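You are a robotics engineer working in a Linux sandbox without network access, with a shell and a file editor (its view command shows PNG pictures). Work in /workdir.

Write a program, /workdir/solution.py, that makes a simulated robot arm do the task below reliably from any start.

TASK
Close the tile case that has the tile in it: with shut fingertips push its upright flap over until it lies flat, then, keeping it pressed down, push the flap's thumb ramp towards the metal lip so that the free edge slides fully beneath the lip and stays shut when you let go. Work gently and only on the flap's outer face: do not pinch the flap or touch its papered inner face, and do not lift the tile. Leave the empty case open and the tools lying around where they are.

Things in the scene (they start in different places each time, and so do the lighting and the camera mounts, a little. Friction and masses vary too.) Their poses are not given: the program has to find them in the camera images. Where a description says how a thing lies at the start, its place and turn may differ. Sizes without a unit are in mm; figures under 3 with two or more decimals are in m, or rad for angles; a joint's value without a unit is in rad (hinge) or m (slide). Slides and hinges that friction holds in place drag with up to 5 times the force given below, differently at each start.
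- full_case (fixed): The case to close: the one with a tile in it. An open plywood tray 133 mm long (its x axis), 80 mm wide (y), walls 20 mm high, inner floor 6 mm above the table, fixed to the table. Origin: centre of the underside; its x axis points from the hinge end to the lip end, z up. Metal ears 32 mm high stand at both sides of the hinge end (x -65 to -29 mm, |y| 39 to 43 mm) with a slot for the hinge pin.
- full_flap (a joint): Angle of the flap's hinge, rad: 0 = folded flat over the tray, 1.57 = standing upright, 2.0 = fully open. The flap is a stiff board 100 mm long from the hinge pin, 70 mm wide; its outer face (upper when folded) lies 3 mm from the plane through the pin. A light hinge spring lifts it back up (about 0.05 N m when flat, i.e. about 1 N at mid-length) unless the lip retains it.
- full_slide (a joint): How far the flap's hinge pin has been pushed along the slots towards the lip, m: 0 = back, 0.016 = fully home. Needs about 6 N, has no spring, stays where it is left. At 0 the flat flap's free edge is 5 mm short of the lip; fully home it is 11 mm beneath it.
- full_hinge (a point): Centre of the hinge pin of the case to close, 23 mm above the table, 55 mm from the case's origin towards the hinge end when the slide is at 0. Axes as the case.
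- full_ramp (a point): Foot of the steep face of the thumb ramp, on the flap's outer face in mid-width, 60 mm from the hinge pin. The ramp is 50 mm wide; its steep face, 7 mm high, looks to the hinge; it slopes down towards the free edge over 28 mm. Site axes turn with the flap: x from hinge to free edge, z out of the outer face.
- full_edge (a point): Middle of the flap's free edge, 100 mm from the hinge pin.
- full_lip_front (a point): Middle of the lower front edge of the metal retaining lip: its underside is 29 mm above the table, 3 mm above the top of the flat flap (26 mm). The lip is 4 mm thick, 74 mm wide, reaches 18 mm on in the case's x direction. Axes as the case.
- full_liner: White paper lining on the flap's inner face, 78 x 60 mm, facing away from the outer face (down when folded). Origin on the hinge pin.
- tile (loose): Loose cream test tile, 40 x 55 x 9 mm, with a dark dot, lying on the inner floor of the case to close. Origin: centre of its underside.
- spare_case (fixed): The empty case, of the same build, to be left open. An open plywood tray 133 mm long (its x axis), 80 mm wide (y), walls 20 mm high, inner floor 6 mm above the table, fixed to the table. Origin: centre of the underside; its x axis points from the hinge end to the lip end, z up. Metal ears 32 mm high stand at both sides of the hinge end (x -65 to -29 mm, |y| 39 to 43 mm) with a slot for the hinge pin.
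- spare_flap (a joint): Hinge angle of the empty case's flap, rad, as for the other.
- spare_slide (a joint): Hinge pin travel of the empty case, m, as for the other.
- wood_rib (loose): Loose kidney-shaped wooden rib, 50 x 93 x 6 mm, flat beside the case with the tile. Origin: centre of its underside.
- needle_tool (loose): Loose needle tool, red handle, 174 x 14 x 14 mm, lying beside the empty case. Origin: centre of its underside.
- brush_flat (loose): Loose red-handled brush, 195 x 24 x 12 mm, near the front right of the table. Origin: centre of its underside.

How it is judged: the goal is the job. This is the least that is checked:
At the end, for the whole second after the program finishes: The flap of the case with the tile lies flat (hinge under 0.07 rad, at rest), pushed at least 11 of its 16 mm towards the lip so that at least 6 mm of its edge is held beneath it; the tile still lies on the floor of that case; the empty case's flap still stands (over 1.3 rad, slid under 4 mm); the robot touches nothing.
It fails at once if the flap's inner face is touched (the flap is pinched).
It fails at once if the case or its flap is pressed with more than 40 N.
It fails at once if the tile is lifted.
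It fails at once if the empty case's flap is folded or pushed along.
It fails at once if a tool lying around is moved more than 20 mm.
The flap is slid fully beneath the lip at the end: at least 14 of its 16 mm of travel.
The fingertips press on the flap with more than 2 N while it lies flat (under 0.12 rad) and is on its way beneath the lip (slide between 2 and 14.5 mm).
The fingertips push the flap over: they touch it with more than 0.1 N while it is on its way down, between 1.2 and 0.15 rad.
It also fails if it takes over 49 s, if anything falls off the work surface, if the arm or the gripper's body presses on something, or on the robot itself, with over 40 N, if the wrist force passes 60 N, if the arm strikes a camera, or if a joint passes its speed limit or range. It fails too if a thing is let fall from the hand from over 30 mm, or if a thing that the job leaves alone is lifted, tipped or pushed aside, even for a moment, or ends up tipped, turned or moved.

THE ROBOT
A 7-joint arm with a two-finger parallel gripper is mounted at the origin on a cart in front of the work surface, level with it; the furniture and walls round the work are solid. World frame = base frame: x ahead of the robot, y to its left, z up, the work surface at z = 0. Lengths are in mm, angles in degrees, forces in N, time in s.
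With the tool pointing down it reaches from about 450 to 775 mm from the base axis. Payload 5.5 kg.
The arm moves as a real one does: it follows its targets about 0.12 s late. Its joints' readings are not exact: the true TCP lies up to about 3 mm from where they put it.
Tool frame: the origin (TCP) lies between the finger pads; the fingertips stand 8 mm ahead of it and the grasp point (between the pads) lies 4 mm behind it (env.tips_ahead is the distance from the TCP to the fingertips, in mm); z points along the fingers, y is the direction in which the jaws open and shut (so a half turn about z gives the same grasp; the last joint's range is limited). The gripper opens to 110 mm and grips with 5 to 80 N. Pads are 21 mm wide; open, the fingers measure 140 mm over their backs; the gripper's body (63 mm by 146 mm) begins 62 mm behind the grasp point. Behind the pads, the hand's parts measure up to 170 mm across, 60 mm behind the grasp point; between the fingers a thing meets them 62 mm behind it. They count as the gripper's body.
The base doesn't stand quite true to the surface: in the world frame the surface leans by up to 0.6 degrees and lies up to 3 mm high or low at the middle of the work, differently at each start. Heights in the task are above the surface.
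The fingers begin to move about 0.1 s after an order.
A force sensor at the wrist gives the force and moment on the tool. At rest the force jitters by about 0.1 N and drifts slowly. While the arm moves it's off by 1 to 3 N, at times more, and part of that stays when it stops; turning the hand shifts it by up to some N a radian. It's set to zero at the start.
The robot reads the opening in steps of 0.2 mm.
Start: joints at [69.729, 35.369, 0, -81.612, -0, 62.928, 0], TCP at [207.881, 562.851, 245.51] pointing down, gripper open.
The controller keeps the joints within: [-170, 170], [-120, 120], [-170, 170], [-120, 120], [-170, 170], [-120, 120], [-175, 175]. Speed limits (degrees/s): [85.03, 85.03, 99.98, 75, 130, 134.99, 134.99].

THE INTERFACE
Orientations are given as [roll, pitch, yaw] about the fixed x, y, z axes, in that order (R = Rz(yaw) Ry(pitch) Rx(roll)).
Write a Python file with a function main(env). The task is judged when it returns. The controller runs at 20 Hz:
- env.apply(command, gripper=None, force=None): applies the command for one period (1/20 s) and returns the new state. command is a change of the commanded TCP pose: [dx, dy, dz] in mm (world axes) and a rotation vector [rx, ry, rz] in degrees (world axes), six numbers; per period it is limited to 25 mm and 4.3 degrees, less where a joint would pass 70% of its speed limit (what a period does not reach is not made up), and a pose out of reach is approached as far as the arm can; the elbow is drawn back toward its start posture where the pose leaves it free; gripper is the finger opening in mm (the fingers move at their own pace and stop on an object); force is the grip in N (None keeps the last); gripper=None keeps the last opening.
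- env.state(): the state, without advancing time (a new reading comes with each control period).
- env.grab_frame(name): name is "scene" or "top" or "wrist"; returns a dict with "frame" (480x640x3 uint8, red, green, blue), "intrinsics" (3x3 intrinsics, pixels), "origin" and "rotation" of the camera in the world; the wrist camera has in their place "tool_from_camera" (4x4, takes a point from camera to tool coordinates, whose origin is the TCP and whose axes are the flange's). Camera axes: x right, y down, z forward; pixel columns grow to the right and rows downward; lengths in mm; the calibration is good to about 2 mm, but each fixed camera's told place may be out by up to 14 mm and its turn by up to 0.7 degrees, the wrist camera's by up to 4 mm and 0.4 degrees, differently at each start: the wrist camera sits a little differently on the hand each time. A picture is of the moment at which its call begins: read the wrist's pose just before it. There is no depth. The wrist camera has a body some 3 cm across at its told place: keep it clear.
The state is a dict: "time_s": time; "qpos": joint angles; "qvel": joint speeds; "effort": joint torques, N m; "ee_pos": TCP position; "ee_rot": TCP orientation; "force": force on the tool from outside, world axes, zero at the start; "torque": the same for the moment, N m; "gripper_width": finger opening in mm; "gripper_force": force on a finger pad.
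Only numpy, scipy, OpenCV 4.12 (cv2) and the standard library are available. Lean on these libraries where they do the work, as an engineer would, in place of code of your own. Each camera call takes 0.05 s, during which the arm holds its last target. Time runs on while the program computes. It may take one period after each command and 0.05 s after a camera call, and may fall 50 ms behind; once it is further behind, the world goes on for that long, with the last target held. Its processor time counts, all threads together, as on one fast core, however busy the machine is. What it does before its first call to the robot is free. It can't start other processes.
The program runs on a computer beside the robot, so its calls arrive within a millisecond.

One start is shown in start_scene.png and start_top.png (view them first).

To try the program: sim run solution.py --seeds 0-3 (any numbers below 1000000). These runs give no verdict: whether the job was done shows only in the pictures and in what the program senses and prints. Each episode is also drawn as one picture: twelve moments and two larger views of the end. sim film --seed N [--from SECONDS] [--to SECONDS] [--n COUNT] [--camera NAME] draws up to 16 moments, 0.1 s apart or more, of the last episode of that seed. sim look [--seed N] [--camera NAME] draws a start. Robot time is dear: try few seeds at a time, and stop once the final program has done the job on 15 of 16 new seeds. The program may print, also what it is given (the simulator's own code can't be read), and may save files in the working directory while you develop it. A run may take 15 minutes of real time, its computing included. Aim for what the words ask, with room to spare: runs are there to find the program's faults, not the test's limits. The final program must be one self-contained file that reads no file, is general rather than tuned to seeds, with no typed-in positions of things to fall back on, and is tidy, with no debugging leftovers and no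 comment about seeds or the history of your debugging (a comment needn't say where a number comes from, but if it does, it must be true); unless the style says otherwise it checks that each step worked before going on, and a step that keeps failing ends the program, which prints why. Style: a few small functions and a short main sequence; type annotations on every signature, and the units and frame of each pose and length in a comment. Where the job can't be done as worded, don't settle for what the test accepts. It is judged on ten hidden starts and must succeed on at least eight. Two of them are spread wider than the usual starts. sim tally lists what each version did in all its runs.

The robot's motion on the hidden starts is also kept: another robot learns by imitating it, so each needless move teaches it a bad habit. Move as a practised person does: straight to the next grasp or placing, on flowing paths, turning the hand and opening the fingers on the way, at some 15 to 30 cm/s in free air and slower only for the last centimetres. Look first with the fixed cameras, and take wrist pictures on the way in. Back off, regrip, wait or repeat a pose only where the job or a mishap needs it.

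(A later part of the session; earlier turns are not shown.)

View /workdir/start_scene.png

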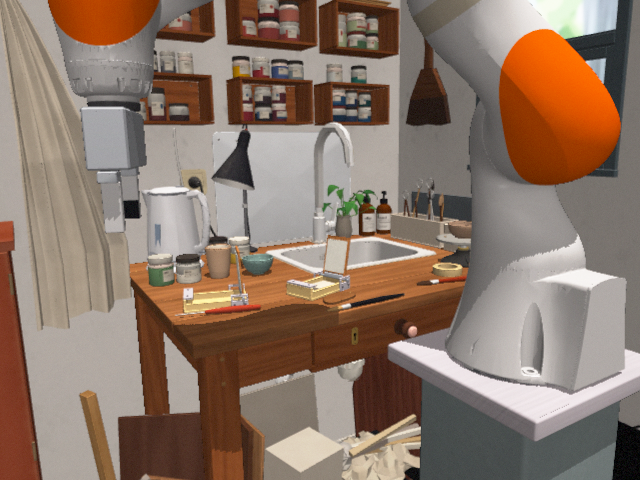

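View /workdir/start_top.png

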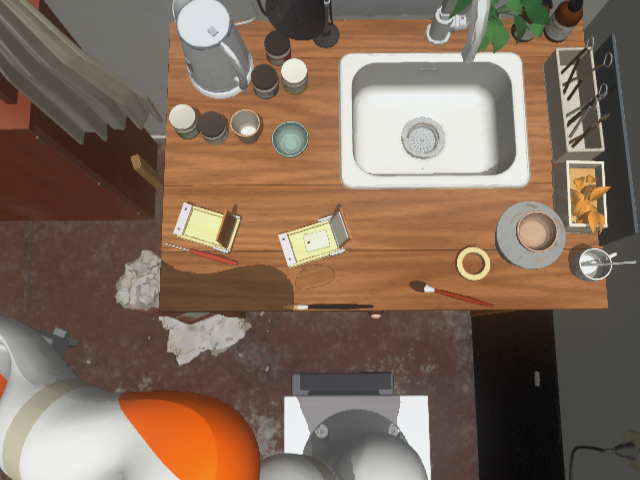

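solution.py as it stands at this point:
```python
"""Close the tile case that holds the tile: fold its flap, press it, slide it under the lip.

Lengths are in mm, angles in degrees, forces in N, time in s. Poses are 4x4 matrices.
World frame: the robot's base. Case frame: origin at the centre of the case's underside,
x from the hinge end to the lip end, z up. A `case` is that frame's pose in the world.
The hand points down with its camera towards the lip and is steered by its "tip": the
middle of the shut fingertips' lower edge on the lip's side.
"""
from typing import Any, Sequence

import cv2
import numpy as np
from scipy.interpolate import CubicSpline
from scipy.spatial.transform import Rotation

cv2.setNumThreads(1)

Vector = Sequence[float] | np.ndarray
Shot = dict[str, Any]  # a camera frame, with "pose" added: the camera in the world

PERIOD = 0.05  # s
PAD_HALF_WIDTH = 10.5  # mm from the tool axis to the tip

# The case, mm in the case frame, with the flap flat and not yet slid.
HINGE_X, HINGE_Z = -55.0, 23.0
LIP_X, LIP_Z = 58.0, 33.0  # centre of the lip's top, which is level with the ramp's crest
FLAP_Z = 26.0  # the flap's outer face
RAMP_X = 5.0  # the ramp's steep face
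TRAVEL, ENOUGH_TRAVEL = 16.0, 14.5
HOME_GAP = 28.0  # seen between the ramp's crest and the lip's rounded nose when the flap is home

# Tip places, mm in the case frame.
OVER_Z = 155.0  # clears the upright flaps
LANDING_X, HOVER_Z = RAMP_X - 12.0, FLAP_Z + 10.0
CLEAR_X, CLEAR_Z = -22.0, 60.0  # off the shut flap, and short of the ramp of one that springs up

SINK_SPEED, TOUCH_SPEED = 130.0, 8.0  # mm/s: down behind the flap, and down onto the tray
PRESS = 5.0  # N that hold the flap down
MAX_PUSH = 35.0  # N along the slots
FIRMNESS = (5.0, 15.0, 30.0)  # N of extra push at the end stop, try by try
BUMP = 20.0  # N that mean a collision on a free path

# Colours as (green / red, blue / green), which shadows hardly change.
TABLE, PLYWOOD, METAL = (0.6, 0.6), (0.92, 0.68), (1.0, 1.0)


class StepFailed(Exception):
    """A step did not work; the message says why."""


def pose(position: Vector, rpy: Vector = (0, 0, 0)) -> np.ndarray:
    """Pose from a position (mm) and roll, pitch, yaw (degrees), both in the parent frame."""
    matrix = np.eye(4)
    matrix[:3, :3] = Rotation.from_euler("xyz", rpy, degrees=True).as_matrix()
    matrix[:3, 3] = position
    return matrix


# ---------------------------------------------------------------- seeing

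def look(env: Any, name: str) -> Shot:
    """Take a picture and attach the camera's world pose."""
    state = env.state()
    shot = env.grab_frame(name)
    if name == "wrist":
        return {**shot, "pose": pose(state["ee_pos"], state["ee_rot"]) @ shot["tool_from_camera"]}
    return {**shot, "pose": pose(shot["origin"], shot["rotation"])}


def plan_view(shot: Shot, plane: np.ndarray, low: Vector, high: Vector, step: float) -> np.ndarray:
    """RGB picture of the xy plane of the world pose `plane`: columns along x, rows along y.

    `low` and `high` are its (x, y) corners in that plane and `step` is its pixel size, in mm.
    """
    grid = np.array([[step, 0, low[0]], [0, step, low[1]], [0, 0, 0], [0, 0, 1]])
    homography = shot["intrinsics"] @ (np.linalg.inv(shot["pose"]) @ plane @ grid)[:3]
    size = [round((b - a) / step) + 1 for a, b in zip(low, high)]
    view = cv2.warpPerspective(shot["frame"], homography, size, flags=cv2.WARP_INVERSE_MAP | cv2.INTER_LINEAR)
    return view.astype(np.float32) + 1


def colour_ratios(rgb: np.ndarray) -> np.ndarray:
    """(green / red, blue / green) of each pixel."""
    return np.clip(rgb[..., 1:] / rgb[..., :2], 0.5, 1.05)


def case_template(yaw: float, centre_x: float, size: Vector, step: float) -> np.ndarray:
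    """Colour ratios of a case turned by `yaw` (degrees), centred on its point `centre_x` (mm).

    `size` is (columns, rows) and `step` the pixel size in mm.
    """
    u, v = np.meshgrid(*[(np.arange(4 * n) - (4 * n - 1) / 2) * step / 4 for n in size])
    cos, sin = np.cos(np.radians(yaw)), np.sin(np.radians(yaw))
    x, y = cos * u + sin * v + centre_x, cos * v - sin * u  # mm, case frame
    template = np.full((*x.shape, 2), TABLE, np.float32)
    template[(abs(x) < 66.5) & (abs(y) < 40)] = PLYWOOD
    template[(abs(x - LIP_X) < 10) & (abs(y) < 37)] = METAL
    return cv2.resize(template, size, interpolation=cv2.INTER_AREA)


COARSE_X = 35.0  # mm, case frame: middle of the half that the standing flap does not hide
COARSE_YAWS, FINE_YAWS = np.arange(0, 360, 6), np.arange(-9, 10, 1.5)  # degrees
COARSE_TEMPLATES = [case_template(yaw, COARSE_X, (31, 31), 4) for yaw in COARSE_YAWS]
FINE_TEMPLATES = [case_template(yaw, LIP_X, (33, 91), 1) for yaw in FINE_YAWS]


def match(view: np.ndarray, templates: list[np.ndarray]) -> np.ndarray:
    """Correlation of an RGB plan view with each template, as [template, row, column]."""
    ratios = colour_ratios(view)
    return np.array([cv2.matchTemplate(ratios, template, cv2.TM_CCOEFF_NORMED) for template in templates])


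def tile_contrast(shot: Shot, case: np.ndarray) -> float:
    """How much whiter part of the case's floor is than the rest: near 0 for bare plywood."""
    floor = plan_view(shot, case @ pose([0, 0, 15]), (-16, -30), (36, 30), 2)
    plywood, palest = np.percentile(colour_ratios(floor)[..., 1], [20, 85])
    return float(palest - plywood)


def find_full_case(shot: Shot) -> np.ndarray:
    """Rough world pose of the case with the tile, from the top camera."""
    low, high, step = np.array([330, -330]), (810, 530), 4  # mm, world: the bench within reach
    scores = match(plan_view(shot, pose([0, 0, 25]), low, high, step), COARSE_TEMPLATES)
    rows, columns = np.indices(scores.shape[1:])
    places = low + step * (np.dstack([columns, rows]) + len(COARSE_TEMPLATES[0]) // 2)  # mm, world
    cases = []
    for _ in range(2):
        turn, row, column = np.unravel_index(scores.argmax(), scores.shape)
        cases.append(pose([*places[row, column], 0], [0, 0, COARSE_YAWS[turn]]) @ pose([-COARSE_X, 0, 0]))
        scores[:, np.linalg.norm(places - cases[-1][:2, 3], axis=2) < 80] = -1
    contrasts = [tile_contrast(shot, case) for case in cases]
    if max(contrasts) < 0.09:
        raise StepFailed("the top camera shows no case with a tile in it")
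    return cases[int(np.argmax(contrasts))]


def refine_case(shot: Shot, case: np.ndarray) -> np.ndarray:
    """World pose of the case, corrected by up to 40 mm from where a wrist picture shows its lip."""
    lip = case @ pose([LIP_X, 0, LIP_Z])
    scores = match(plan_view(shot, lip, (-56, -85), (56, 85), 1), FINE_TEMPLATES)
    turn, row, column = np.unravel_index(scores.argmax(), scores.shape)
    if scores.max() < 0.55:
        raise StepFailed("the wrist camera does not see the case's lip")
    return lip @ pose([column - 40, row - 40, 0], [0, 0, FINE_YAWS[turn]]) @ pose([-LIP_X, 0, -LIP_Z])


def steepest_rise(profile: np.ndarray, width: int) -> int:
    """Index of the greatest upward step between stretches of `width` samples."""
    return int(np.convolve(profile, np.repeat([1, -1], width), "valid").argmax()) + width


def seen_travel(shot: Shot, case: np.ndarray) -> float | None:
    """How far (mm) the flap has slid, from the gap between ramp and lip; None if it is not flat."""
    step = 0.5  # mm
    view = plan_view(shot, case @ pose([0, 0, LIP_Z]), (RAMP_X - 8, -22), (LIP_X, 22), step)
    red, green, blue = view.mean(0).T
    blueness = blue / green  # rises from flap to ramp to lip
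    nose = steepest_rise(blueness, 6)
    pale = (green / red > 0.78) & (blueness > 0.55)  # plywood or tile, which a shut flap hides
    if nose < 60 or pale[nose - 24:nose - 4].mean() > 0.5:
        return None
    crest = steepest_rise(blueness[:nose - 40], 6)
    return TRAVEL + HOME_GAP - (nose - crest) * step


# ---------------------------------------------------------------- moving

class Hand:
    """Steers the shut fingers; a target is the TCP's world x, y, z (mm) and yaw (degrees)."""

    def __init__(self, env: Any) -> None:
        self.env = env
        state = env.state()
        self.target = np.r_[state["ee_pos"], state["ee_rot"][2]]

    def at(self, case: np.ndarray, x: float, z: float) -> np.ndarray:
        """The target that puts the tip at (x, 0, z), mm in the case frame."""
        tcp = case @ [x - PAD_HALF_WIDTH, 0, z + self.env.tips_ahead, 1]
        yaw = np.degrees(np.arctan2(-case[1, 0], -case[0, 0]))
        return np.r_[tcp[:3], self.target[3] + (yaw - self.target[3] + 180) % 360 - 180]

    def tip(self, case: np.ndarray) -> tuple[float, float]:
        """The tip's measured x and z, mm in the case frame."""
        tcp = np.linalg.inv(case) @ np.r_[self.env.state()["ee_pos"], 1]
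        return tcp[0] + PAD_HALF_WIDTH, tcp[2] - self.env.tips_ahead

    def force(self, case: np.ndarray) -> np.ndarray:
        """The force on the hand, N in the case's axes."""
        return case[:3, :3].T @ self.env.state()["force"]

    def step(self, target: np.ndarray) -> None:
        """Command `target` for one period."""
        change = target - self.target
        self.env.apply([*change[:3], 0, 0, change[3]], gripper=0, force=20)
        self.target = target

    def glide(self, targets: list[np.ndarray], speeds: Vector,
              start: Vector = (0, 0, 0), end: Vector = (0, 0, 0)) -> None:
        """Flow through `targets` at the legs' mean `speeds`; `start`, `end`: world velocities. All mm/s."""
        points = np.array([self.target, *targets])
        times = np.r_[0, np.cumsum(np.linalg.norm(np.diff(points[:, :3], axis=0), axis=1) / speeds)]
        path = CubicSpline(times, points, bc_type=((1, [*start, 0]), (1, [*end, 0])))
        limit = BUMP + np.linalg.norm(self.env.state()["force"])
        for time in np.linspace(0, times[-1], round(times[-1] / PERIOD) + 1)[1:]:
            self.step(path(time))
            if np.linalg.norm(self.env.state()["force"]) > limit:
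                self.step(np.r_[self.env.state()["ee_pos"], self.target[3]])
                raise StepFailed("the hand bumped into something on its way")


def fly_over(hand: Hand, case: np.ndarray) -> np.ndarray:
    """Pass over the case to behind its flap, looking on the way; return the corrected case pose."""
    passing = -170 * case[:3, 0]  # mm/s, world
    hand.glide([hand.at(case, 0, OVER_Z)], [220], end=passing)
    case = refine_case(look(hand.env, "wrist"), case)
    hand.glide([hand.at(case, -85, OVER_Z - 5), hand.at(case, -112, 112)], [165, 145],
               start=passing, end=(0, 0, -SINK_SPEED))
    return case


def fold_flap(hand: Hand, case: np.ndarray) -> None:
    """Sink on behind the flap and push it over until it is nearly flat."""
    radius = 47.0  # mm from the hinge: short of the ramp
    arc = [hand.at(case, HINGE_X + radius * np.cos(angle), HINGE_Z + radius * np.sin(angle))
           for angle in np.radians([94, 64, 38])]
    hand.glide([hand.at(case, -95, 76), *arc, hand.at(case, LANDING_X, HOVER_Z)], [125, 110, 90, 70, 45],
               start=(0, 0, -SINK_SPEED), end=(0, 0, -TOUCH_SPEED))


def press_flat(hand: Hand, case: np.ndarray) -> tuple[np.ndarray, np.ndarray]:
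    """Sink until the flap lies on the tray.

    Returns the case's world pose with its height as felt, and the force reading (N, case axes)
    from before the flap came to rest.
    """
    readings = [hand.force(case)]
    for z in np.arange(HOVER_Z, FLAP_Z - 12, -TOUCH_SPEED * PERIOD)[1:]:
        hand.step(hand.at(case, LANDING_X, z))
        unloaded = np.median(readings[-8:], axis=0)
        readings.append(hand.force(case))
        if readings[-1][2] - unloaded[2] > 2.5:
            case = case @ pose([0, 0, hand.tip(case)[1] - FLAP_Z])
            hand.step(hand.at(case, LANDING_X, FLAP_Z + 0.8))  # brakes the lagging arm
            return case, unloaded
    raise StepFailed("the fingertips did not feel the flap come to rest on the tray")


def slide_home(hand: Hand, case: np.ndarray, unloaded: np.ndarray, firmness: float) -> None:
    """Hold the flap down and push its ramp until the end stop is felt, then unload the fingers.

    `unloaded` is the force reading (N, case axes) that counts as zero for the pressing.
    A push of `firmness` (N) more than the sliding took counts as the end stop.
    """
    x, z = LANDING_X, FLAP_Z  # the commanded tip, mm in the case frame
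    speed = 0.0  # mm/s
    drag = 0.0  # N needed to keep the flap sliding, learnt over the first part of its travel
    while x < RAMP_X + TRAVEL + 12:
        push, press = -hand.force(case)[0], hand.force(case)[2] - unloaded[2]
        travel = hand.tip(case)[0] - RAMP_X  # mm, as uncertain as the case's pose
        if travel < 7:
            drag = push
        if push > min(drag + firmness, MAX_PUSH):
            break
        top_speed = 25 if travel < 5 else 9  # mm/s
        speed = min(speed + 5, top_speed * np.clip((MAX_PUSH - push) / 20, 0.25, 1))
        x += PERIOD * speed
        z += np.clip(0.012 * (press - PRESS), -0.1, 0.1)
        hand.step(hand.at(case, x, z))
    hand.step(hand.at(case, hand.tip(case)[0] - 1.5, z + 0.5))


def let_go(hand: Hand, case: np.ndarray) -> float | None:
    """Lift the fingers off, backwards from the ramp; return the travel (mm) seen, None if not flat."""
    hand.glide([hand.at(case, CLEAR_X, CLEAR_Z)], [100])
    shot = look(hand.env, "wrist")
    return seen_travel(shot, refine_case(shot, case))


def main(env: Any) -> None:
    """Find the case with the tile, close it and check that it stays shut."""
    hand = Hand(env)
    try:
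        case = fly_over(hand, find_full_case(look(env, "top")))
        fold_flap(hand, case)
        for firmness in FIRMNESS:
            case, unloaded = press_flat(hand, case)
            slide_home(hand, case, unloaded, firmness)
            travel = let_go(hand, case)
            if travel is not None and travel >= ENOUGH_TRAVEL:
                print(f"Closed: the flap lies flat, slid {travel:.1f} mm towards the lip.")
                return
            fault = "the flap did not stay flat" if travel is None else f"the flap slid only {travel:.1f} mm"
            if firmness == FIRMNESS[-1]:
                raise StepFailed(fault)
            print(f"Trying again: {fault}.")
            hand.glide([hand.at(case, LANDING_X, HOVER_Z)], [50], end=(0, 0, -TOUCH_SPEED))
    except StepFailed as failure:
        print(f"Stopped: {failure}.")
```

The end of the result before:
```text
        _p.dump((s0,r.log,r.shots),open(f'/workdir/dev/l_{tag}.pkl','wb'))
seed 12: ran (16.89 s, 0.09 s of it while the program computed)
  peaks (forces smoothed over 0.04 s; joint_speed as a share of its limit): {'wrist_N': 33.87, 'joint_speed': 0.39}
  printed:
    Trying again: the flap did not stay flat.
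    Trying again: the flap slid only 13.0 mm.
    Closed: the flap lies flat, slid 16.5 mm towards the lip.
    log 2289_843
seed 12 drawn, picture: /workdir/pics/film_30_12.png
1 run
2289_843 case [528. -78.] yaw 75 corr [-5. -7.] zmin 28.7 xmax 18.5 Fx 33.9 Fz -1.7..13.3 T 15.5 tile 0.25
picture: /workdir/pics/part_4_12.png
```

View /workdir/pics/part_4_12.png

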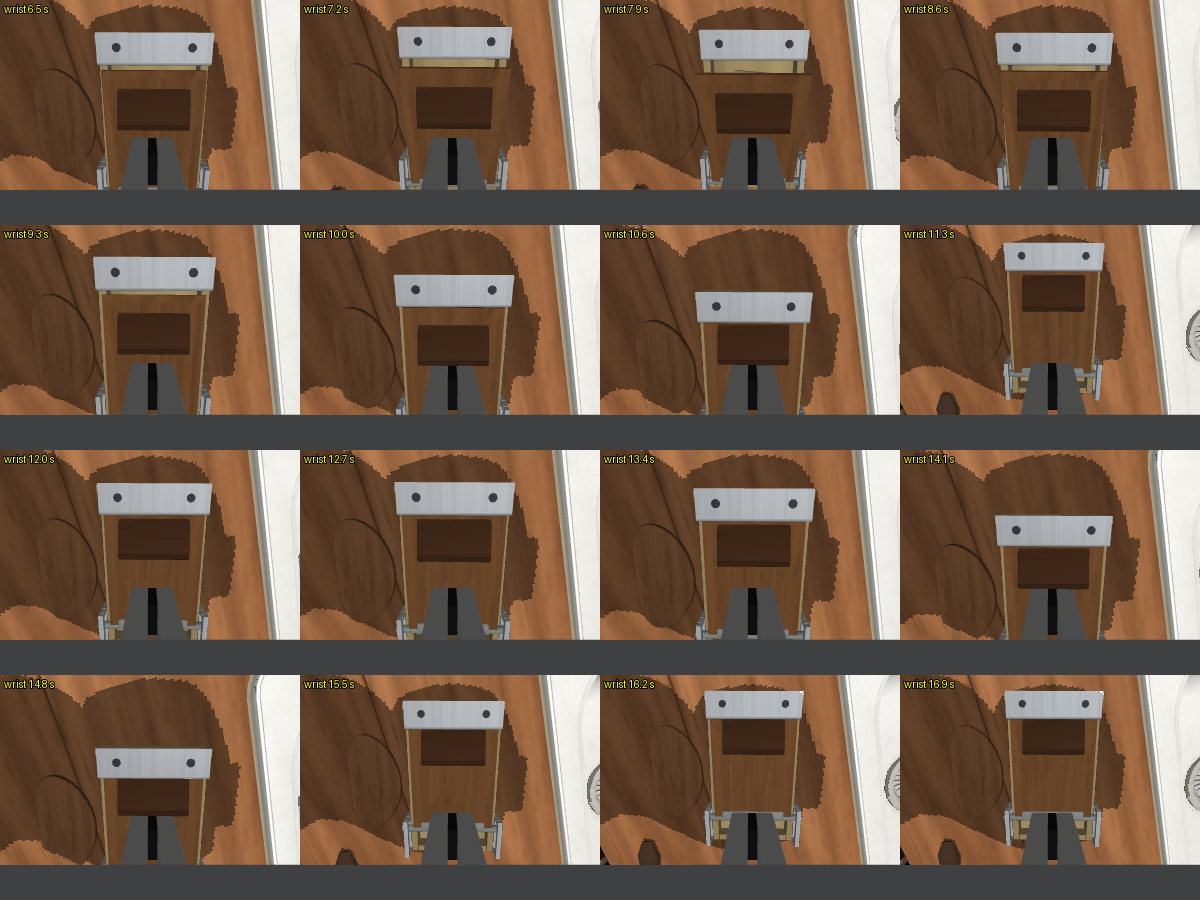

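```bash
cd /workdir; sed -i 's/(5.0, 15.0, 30.0)/(5.0, 15.0, 24.0)/' solution.py; sed -n '20,48p;140,290p' solution.py; sim run solution.py --seeds 100-107
```

```text

PERIOD = 0.05  # s
PAD_HALF_WIDTH = 10.5  # mm from the tool axis to the tip

# The case, mm in the case frame, with the flap flat and not yet slid.
HINGE_X, HINGE_Z = -55.0, 23.0
LIP_X, LIP_Z = 58.0, 33.0  # centre of the lip's top, which is level with the ramp's crest
FLAP_Z = 26.0  # the flap's outer face
RAMP_X = 5.0  # the ramp's steep face
TRAVEL, ENOUGH_TRAVEL = 16.0, 14.5
HOME_GAP = 28.0  # seen between the ramp's crest and the lip's rounded nose when the flap is home

# Tip places, mm in the case frame.
OVER_Z = 155.0  # clears the upright flaps
LANDING_X, HOVER_Z = RAMP_X - 12.0, FLAP_Z + 10.0
CLEAR_X, CLEAR_Z = -22.0, 60.0  # off the shut flap, and short of the ramp of one that springs up

SINK_SPEED, TOUCH_SPEED = 130.0, 8.0  # mm/s: down behind the flap, and down onto the tray
PRESS = 5.0  # N that hold the flap down
MAX_PUSH = 35.0  # N along the slots
FIRMNESS = (5.0, 15.0, 24.0)  # N of extra push at the end stop, try by try
BUMP = 20.0  # N that mean a collision on a free path

# Colours as (green / red, blue / green), which shadows hardly change.
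TABLE, PLYWOOD, METAL = (0.6, 0.6), (0.92, 0.68), (1.0, 1.0)


class StepFailed(Exception):
    """A step did not work; the message says why."""
    scores = match(plan_view(shot, lip, (-56, -85), (56, 85), 1), FINE_TEMPLATES)
    turn, row, column = np.unravel_index(scores.argmax(), scores.shape)
    if scores.max() < 0.55:
        raise StepFailed("the wrist camera does not see the case's lip")
    return lip @ pose([column - 40, row - 40, 0], [0, 0, FINE_YAWS[turn]]) @ pose([-LIP_X, 0, -LIP_Z])


def steepest_rise(profile: np.ndarray, width: int) -> int:
    """Index of the greatest upward step between stretches of `width` samples."""
    return int(np.convolve(profile, np.repeat([1, -1], width), "valid").argmax()) + width


def seen_travel(shot: Shot, case: np.ndarray) -> float | None:
    """How far (mm) the flap has slid, from the gap between ramp and lip; None if it is not flat."""
    step = 0.5  # mm
    view = plan_view(shot, case @ pose([0, 0, LIP_Z]), (RAMP_X - 8, -22), (LIP_X, 22), step)
    red, green, blue = view.mean(0).T
    blueness = blue / green  # rises from flap to ramp to lip
    nose = steepest_rise(blueness, 6)
    pale = (green / red > 0.78) & (blueness > 0.55)  # plywood or tile, which a shut flap hides
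    if nose < 60 or pale[nose - 24:nose - 4].mean() > 0.5:
        return None
    crest = steepest_rise(blueness[:nose - 40], 6)
    return TRAVEL + HOME_GAP - (nose - crest) * step


# ---------------------------------------------------------------- moving

class Hand:
    """Steers the shut fingers; a target is the TCP's world x, y, z (mm) and yaw (degrees)."""

    def __init__(self, env: Any) -> None:
        self.env = env
        state = env.state()
        self.target = np.r_[state["ee_pos"], state["ee_rot"][2]]

    def at(self, case: np.ndarray, x: float, z: float) -> np.ndarray:
        """The target that puts the tip at (x, 0, z), mm in the case frame."""
        tcp = case @ [x - PAD_HALF_WIDTH, 0, z + self.env.tips_ahead, 1]
        yaw = np.degrees(np.arctan2(-case[1, 0], -case[0, 0]))
        return np.r_[tcp[:3], self.target[3] + (yaw - self.target[3] + 180) % 360 - 180]

    def tip(self, case: np.ndarray) -> tuple[float, float]:
        """The tip's measured x and z, mm in the case frame."""
        tcp = np.linalg.inv(case) @ np.r_[self.env.state()["ee_pos"], 1]
        return tcp[0] + PAD_HALF_WIDTH, tcp[2] - self.env.tips_ahead

    def force(self, case: np.ndarray) -> np.ndarray:
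        """The force on the hand, N in the case's axes."""
        return case[:3, :3].T @ self.env.state()["force"]

    def step(self, target: np.ndarray) -> None:
        """Command `target` for one period."""
        change = target - self.target
        self.env.apply([*change[:3], 0, 0, change[3]], gripper=0, force=20)
        self.target = target

    def glide(self, targets: list[np.ndarray], speeds: Vector,
              start: Vector = (0, 0, 0), end: Vector = (0, 0, 0)) -> None:
        """Flow through `targets` at the legs' mean `speeds`; `start`, `end`: world velocities. All mm/s."""
        points = np.array([self.target, *targets])
        times = np.r_[0, np.cumsum(np.linalg.norm(np.diff(points[:, :3], axis=0), axis=1) / speeds)]
        path = CubicSpline(times, points, bc_type=((1, [*start, 0]), (1, [*end, 0])))
        limit = BUMP + np.linalg.norm(self.env.state()["force"])
        for time in np.linspace(0, times[-1], round(times[-1] / PERIOD) + 1)[1:]:
            self.step(path(time))
            if np.linalg.norm(self.env.state()["force"]) > limit:
                self.step(np.r_[self.env.state()["ee_pos"], self.target[3]])
                raise StepFailed("the hand bumped into something on its way")


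def fly_over(hand: Hand, case: np.ndarray) -> np.ndarray:
    """Pass over the case to behind its flap, looking on the way; return the corrected case pose."""
    passing = -170 * case[:3, 0]  # mm/s, world
    hand.glide([hand.at(case, 0, OVER_Z)], [220], end=passing)
    case = refine_case(look(hand.env, "wrist"), case)
    hand.glide([hand.at(case, -85, OVER_Z - 5), hand.at(case, -112, 112)], [165, 145],
               start=passing, end=(0, 0, -SINK_SPEED))
    return case


def fold_flap(hand: Hand, case: np.ndarray) -> None:
    """Sink on behind the flap and push it over until it is nearly flat."""
    radius = 47.0  # mm from the hinge: short of the ramp
    arc = [hand.at(case, HINGE_X + radius * np.cos(angle), HINGE_Z + radius * np.sin(angle))
           for angle in np.radians([94, 64, 38])]
    hand.glide([hand.at(case, -95, 76), *arc, hand.at(case, LANDING_X, HOVER_Z)], [125, 110, 90, 70, 45],
               start=(0, 0, -SINK_SPEED), end=(0, 0, -TOUCH_SPEED))


def press_flat(hand: Hand, case: np.ndarray) -> tuple[np.ndarray, np.ndarray]:
    """Sink until the flap lies on the tray.

    Returns the case's world pose with its height as felt, and the force reading (N, case axes)
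    from before the flap came to rest.
    """
    readings = [hand.force(case)]
    for z in np.arange(HOVER_Z, FLAP_Z - 12, -TOUCH_SPEED * PERIOD)[1:]:
        hand.step(hand.at(case, LANDING_X, z))
        unloaded = np.median(readings[-8:], axis=0)
        readings.append(hand.force(case))
        if readings[-1][2] - unloaded[2] > 2.5:
            case = case @ pose([0, 0, hand.tip(case)[1] - FLAP_Z])
            hand.step(hand.at(case, LANDING_X, FLAP_Z + 0.8))  # brakes the lagging arm
            return case, unloaded
    raise StepFailed("the fingertips did not feel the flap come to rest on the tray")


def slide_home(hand: Hand, case: np.ndarray, unloaded: np.ndarray, firmness: float) -> None:
    """Hold the flap down and push its ramp until the end stop is felt, then unload the fingers.

    `unloaded` is the force reading (N, case axes) that counts as zero for the pressing.
    A push of `firmness` (N) more than the sliding took counts as the end stop.
    """
    x, z = LANDING_X, FLAP_Z  # the commanded tip, mm in the case frame
    speed = 0.0  # mm/s
    drag = 0.0  # N needed to keep the flap sliding, learnt over the first part of its travel
    while x < RAMP_X + TRAVEL + 12:
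        push, press = -hand.force(case)[0], hand.force(case)[2] - unloaded[2]
        travel = hand.tip(case)[0] - RAMP_X  # mm, as uncertain as the case's pose
        if travel < 7:
            drag = push
        if push > min(drag + firmness, MAX_PUSH):
            break
        top_speed = 25 if travel < 5 else 9  # mm/s
        speed = min(speed + 5, top_speed * np.clip((MAX_PUSH - push) / 20, 0.25, 1))
        x += PERIOD * speed
        z += np.clip(0.012 * (press - PRESS), -0.1, 0.1)
        hand.step(hand.at(case, x, z))
    hand.step(hand.at(case, hand.tip(case)[0] - 1.5, z + 0.5))


def let_go(hand: Hand, case: np.ndarray) -> float | None:
    """Lift the fingers off, backwards from the ramp; return the travel (mm) seen, None if not flat."""
    hand.glide([hand.at(case, CLEAR_X, CLEAR_Z)], [100])
    shot = look(hand.env, "wrist")
    return seen_travel(shot, refine_case(shot, case))


def main(env: Any) -> None:
    """Find the case with the tile, close it and check that it stays shut."""
    hand = Hand(env)
    try:
        case = fly_over(hand, find_full_case(look(env, "top")))
        fold_flap(hand, case)
        for firmness in FIRMNESS:
            case, unloaded = press_flat(hand, case)
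            slide_home(hand, case, unloaded, firmness)
            travel = let_go(hand, case)
            if travel is not None and travel >= ENOUGH_TRAVEL:
                print(f"Closed: the flap lies flat, slid {travel:.1f} mm towards the lip.")
seed 100: ran (10.18 s, 0.08 s of it while the program computed)
  peaks (forces smoothed over 0.04 s; joint_speed as a share of its limit): {'wrist_N': 19.02, 'joint_speed': 0.35}
  printed:
    Closed: the flap lies flat, slid 17.5 mm towards the lip.
seed 101: ran (11.14 s, 0.09 s of it while the program computed)
  peaks (forces smoothed over 0.04 s; joint_speed as a share of its limit): {'wrist_N': 20.55, 'joint_speed': 0.39}
  printed:
    Closed: the flap lies flat, slid 16.5 mm towards the lip.
seed 102: ran (9.59 s, 0.09 s of it while the program computed)
  peaks (forces smoothed over 0.04 s; joint_speed as a share of its limit): {'wrist_N': 19.15, 'joint_speed': 0.35}
  printed:
    Closed: the flap lies flat, slid 17.0 mm towards the lip.
seed 103: ran (11.09 s, 0.09 s of it while the program computed)
  peaks (forces smoothed over 0.04 s; joint_speed as a share of its limit): {'wrist_N': 20.71, 'joint_speed': 0.41}
  printed:
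    Closed: the flap lies flat, slid 17.0 mm towards the lip.
seed 104: ran (9.73 s, 0.08 s of it while the program computed)
  peaks (forces smoothed over 0.04 s; joint_speed as a share of its limit): {'wrist_N': 19.86, 'joint_speed': 0.33}
  printed:
    Closed: the flap lies flat, slid 16.5 mm towards the lip.
seed 105: ran (9.69 s, 0.09 s of it while the program computed)
  peaks (forces smoothed over 0.04 s; joint_speed as a share of its limit): {'wrist_N': 17.84, 'joint_speed': 0.34}
  printed:
    Closed: the flap lies flat, slid 16.5 mm towards the lip.
seed 106: ran (10.89 s, 0.09 s of it while the program computed)
  peaks (forces smoothed over 0.04 s; joint_speed as a share of its limit): {'wrist_N': 21.18, 'joint_speed': 0.39}
  printed:
    Closed: the flap lies flat, slid 16.5 mm towards the lip.
seed 107: ran (10.38 s, 0.08 s of it while the program computed)
  peaks (forces smoothed over 0.04 s; joint_speed as a share of its limit): {'wrist_N': 18.57, 'joint_speed': 0.36}
  printed:
    Closed: the flap lies flat, slid 17.0 mm towards the lip.
seed 100 drawn, picture: /workdir/pics/film_38_100.png
seed 101 drawn, picture: /workdir/pics/film_38_101.png
seed 102 drawn, picture: /workdir/pics/film_38_102.png
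seed 103 drawn, picture: /workdir/pics/film_38_103.png
seed 104 drawn, picture: /workdir/pics/film_38_104.png
seed 105 drawn, picture: /workdir/pics/film_38_105.png
seed 106 drawn, picture: /workdir/pics/film_38_106.png
seed 107 drawn, picture: /workdir/pics/film_38_107.png
8 run
```

```bash
cd /workdir; cat > dev/ends.py <<'E'
import cv2,sys,numpy as np
ims=[cv2.resize(cv2.imread(f)[675:],None,fx=.75,fy=.75,interpolation=cv2.INTER_AREA) for f in sys.argv[1:]]
cv2.imwrite('dev/m.png',np.vstack([np.hstack(ims[i:i+2]) for i in range(0,len(ims),2)]))
E
python3 dev/ends.py pics/film_38_*
```

View /workdir/dev/m.png

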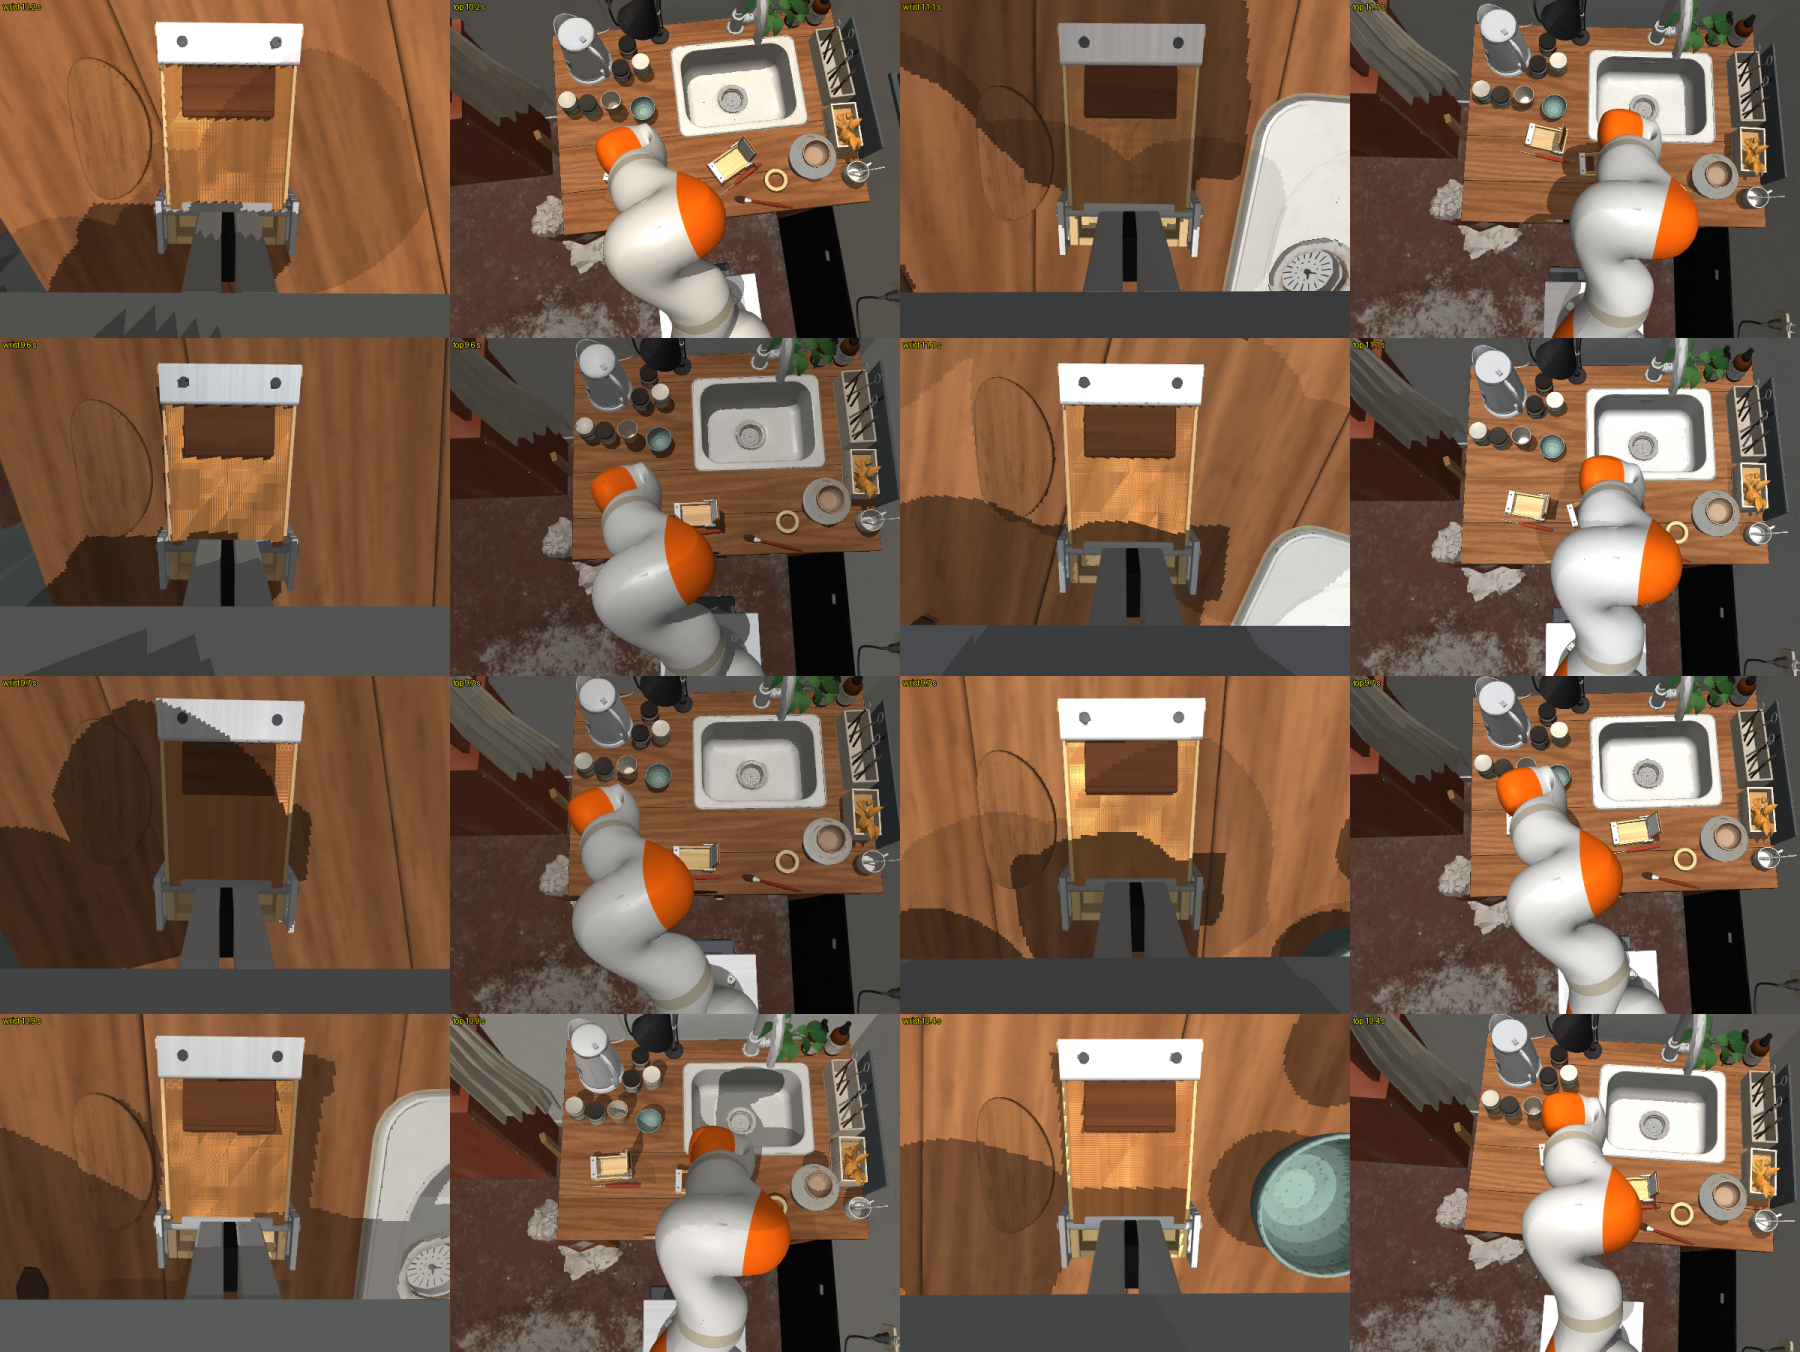

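```bash
cd /workdir; sed -i 's/^HOME_GAP = 28.0/HOME_GAP = 27.2/' solution.py; sim run solution.py --seeds 200-207 | grep -v -e printed -e drawn; python3 dev/ends.py pics/film_*_20[0-7].png
```

View /workdir/dev/m.png

```text
seed 200: ran (9.3 s, 0.1 s of it while the program computed)
  peaks (forces smoothed over 0.04 s; joint_speed as a share of its limit): {'wrist_N': 21.47, 'joint_speed': 0.34}
    Closed: the flap lies flat, slid 16.7 mm towards the lip.
seed 201: ran (9.75 s, 0.1 s of it while the program computed)
  peaks (forces smoothed over 0.04 s; joint_speed as a share of its limit): {'wrist_N': 21.39, 'joint_speed': 0.37}
    Closed: the flap lies flat, slid 15.7 mm towards the lip.
seed 202: ran (10.05 s, 0.1 s of it while the program computed)
  peaks (forces smoothed over 0.04 s; joint_speed as a share of its limit): {'wrist_N': 19.66, 'joint_speed': 0.38}
    Closed: the flap lies flat, slid 15.7 mm towards the lip.
seed 203: ran (9.3 s, 0.1 s of it while the program computed)
  peaks (forces smoothed over 0.04 s; joint_speed as a share of its limit): {'wrist_N': 19.59, 'joint_speed': 0.33}
    Closed: the flap lies flat, slid 17.2 mm towards the lip.
seed 204: ran (10.09 s, 0.09 s of it while the program computed)
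  peaks (forces smoothed over 0.04 s; joint_speed as a share of its limit): {'wrist_N': 18.52, 'joint_speed': 0.34}
    Closed: the flap lies flat, slid 15.7 mm towards the lip.
seed 205: ran (9.33 s, 0.08 s of it while the program computed)
  peaks (forces smoothed over 0.04 s; joint_speed as a share of its limit): {'wrist_N': 21.65, 'joint_speed': 0.35}
    Closed: the flap lies flat, slid 15.7 mm towards the lip.
seed 206: ran (9.99 s, 0.09 s of it while the program computed)
  peaks (forces smoothed over 0.04 s; joint_speed as a share of its limit): {'wrist_N': 20.09, 'joint_speed': 0.33}
    Closed: the flap lies flat, slid 16.2 mm towards the lip.
seed 207: ran (9.64 s, 0.09 s of it while the program computed)
  peaks (forces smoothed over 0.04 s; joint_speed as a share of its limit): {'wrist_N': 19.04, 'joint_speed': 0.36}
    Closed: the flap lies flat, slid 15.7 mm towards the lip.
8 run
```

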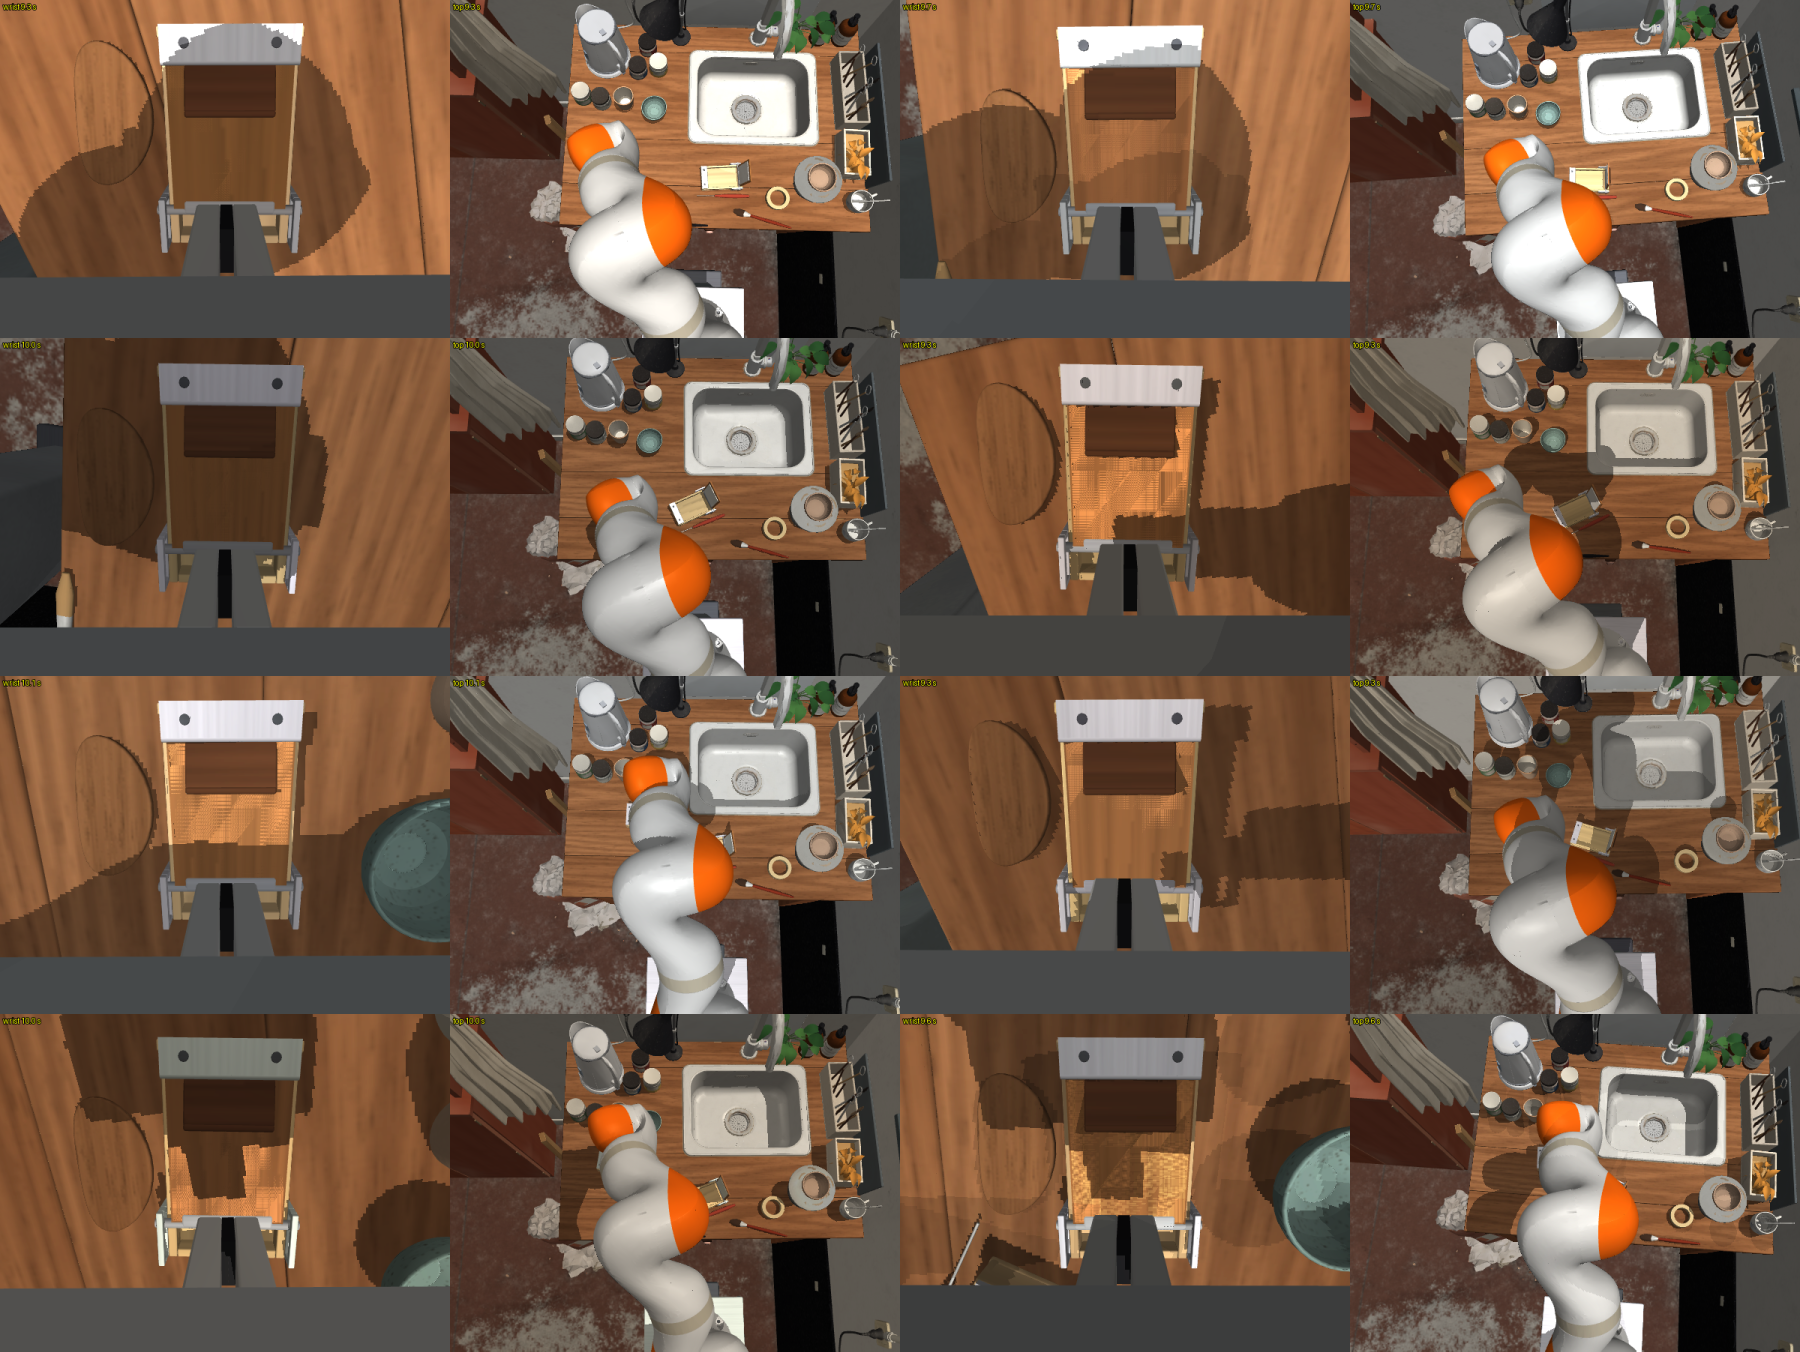

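```bash
cd /workdir; sim run solution.py --seeds 208-215 | grep -v -e printed -e drawn; python3 dev/ends.py pics/film_*_20[89].png pics/film_*_21[0-5].png; sim tally | tail -30
```

View /workdir/dev/m.png

```text
seed 208: ran (10.04 s, 0.09 s of it while the program computed)
  peaks (forces smoothed over 0.04 s; joint_speed as a share of its limit): {'wrist_N': 18.86, 'joint_speed': 0.35}
    Closed: the flap lies flat, slid 15.2 mm towards the lip.
seed 209: ran (10.2 s, 0.1 s of it while the program computed)
  peaks (forces smoothed over 0.04 s; joint_speed as a share of its limit): {'wrist_N': 19.41, 'joint_speed': 0.36}
    Closed: the flap lies flat, slid 15.2 mm towards the lip.
seed 210: ran (11.0 s, 0.1 s of it while the program computed)
  peaks (forces smoothed over 0.04 s; joint_speed as a share of its limit): {'wrist_N': 16.16, 'joint_speed': 0.41}
    Closed: the flap lies flat, slid 16.7 mm towards the lip.
seed 211: ran (9.84 s, 0.09 s of it while the program computed)
  peaks (forces smoothed over 0.04 s; joint_speed as a share of its limit): {'wrist_N': 19.07, 'joint_speed': 0.36}
    Closed: the flap lies flat, slid 16.2 mm towards the lip.
seed 212: ran (10.89 s, 0.09 s of it while the program computed)
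  peaks (forces smoothed over 0.04 s; joint_speed as a share of its limit): {'wrist_N': 22.3, 'joint_speed': 0.4}
    Closed: the flap lies flat, slid 17.2 mm towards the lip.
seed 213: ran (10.59 s, 0.09 s of it while the program computed)
  peaks (forces smoothed over 0.04 s; joint_speed as a share of its limit): {'wrist_N': 20.54, 'joint_speed': 0.39}
    Closed: the flap lies flat, slid 15.7 mm towards the lip.
seed 214: ran (9.54 s, 0.09 s of it while the program computed)
  peaks (forces smoothed over 0.04 s; joint_speed as a share of its limit): {'wrist_N': 20.15, 'joint_speed': 0.42}
    Closed: the flap lies flat, slid 15.7 mm towards the lip.
seed 215: ran (10.09 s, 0.09 s of it while the program computed)
  peaks (forces smoothed over 0.04 s; joint_speed as a share of its limit): {'wrist_N': 19.13, 'joint_speed': 0.37}
    Closed: the flap lies flat, slid 16.2 mm towards the lip.
8 run
version 1, dev/grab.py: 12 runs, on seeds 0-11; peak wrist force 0 N, highest fall 0 mm, largest shift of a thing to be left alone 0 mm
version 2, dev/fly.py: 3 runs, on seeds 0-2; peak wrist force 5 N, highest fall 0 mm, largest shift of a thing to be left alone 0 mm
version 3, dev/logged.py: 2 runs, on seeds 0-1; peak wrist force 39 N, highest fall 0 mm, largest shift of a thing to be left alone 0 mm
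version 4, dev/logged.py: 4 runs, on seeds 2-5; peak wrist force 22 N, highest fall 0 mm, largest shift of a thing to be left alone 0 mm
version 5, dev/logged.py: 6 runs, on seeds 6-11; peak wrist force 22 N, highest fall 0 mm, largest shift of a thing to be left alone 0 mm
version 6, dev/fault.py: 1 runs, on seeds 12; peak wrist force 16 N, highest fall 0 mm, largest shift of a thing to be left alone 0 mm
version 7, dev/fault.py: 1 runs, on seeds 12; peak wrist force 43 N, highest fall 0 mm, largest shift of a thing to be left alone 0 mm
version 8, dev/fault.py: 1 runs, on seeds 12; peak wrist force 34 N, highest fall 0 mm, largest shift of a thing to be left alone 0 mm
version 9, solution.py: 8 runs, on seeds 100-107; peak wrist force 21 N, highest fall 0 mm, largest shift of a thing to be left alone 0 mm
version 10, solution.py as it stands: 16 runs, on seeds 200-215; peak wrist force 22 N, highest fall 0 mm, largest shift of a thing to be left alone 0 mm
```

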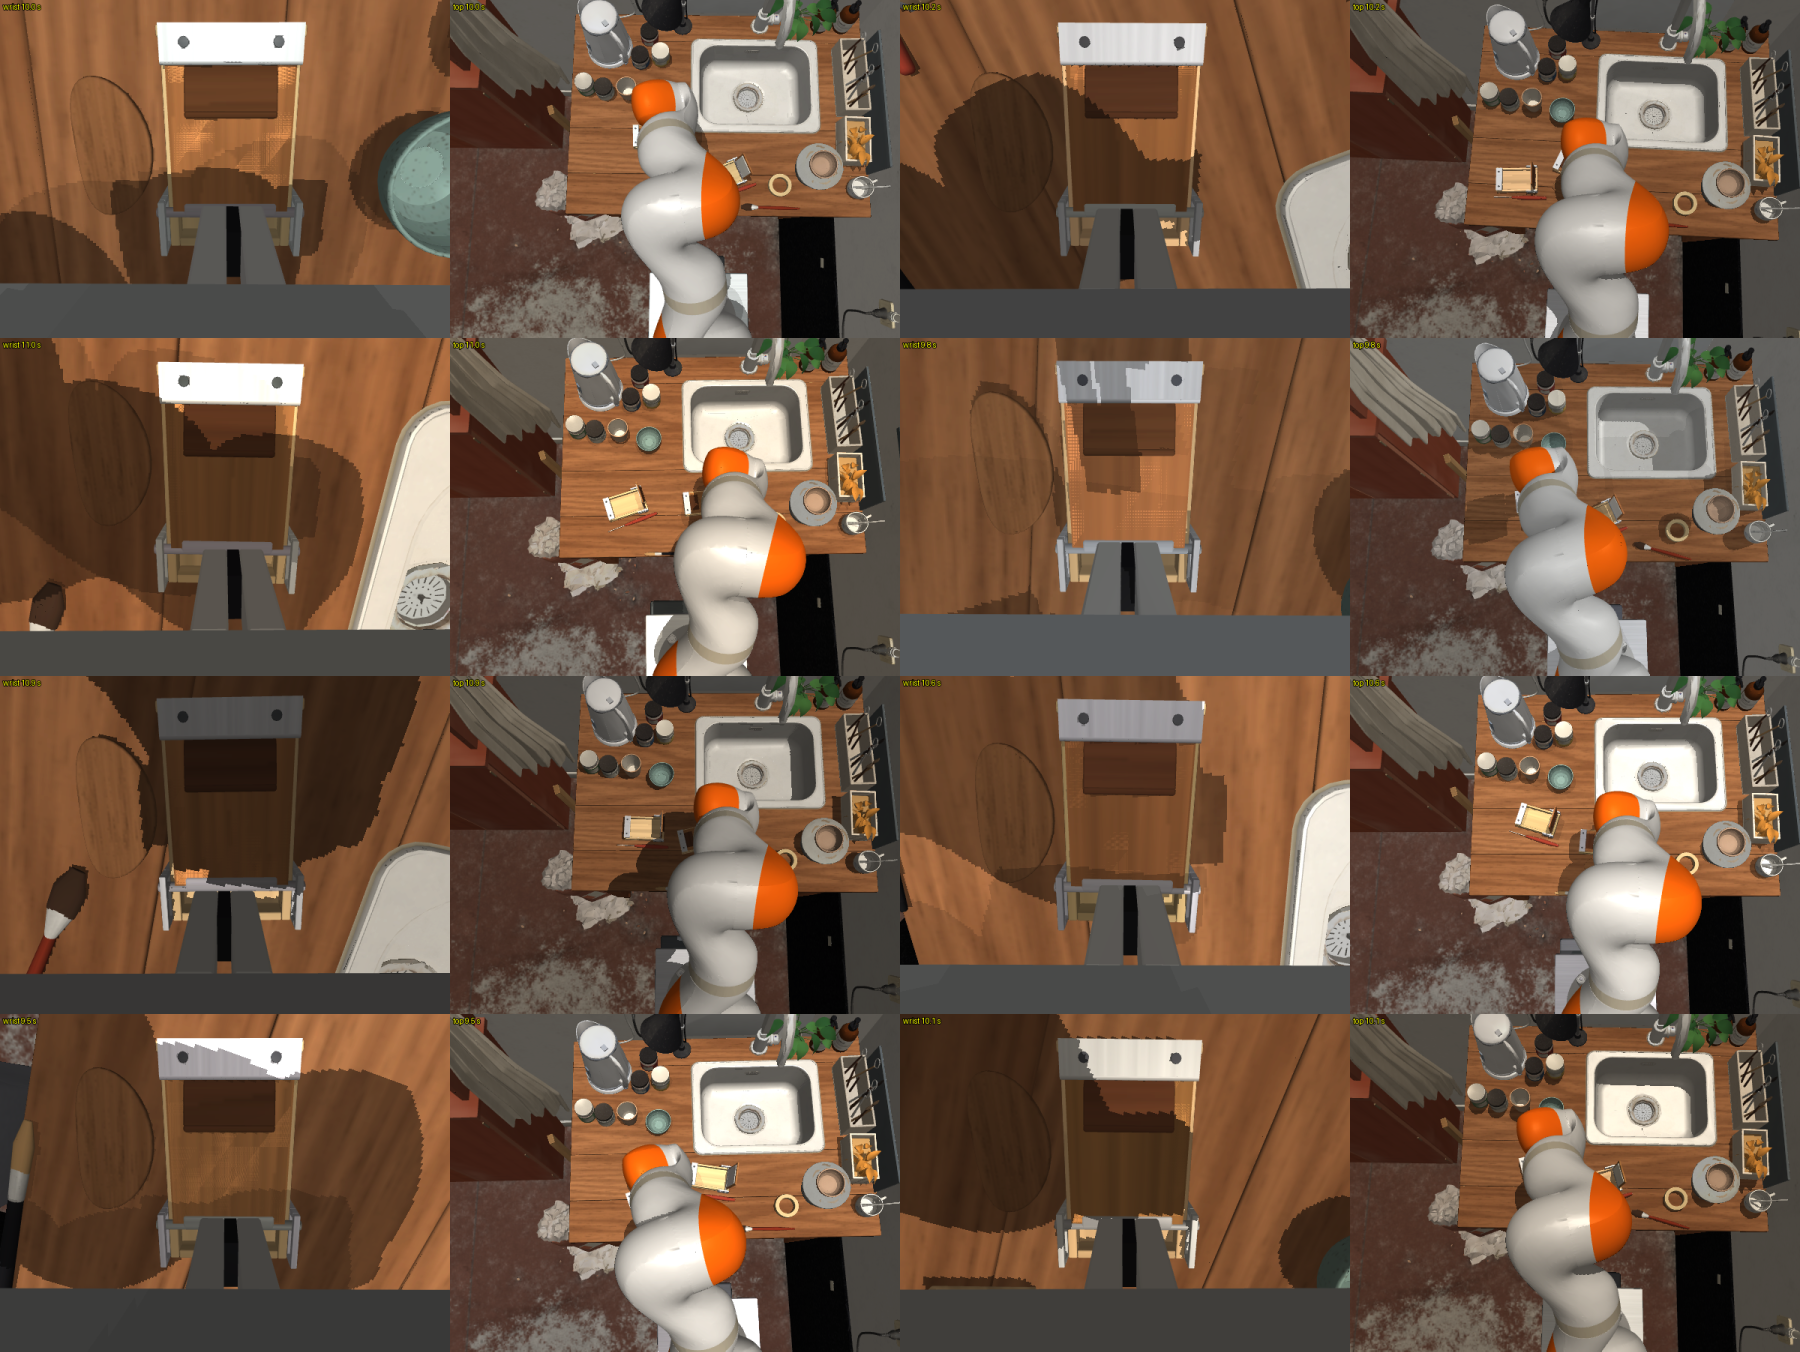

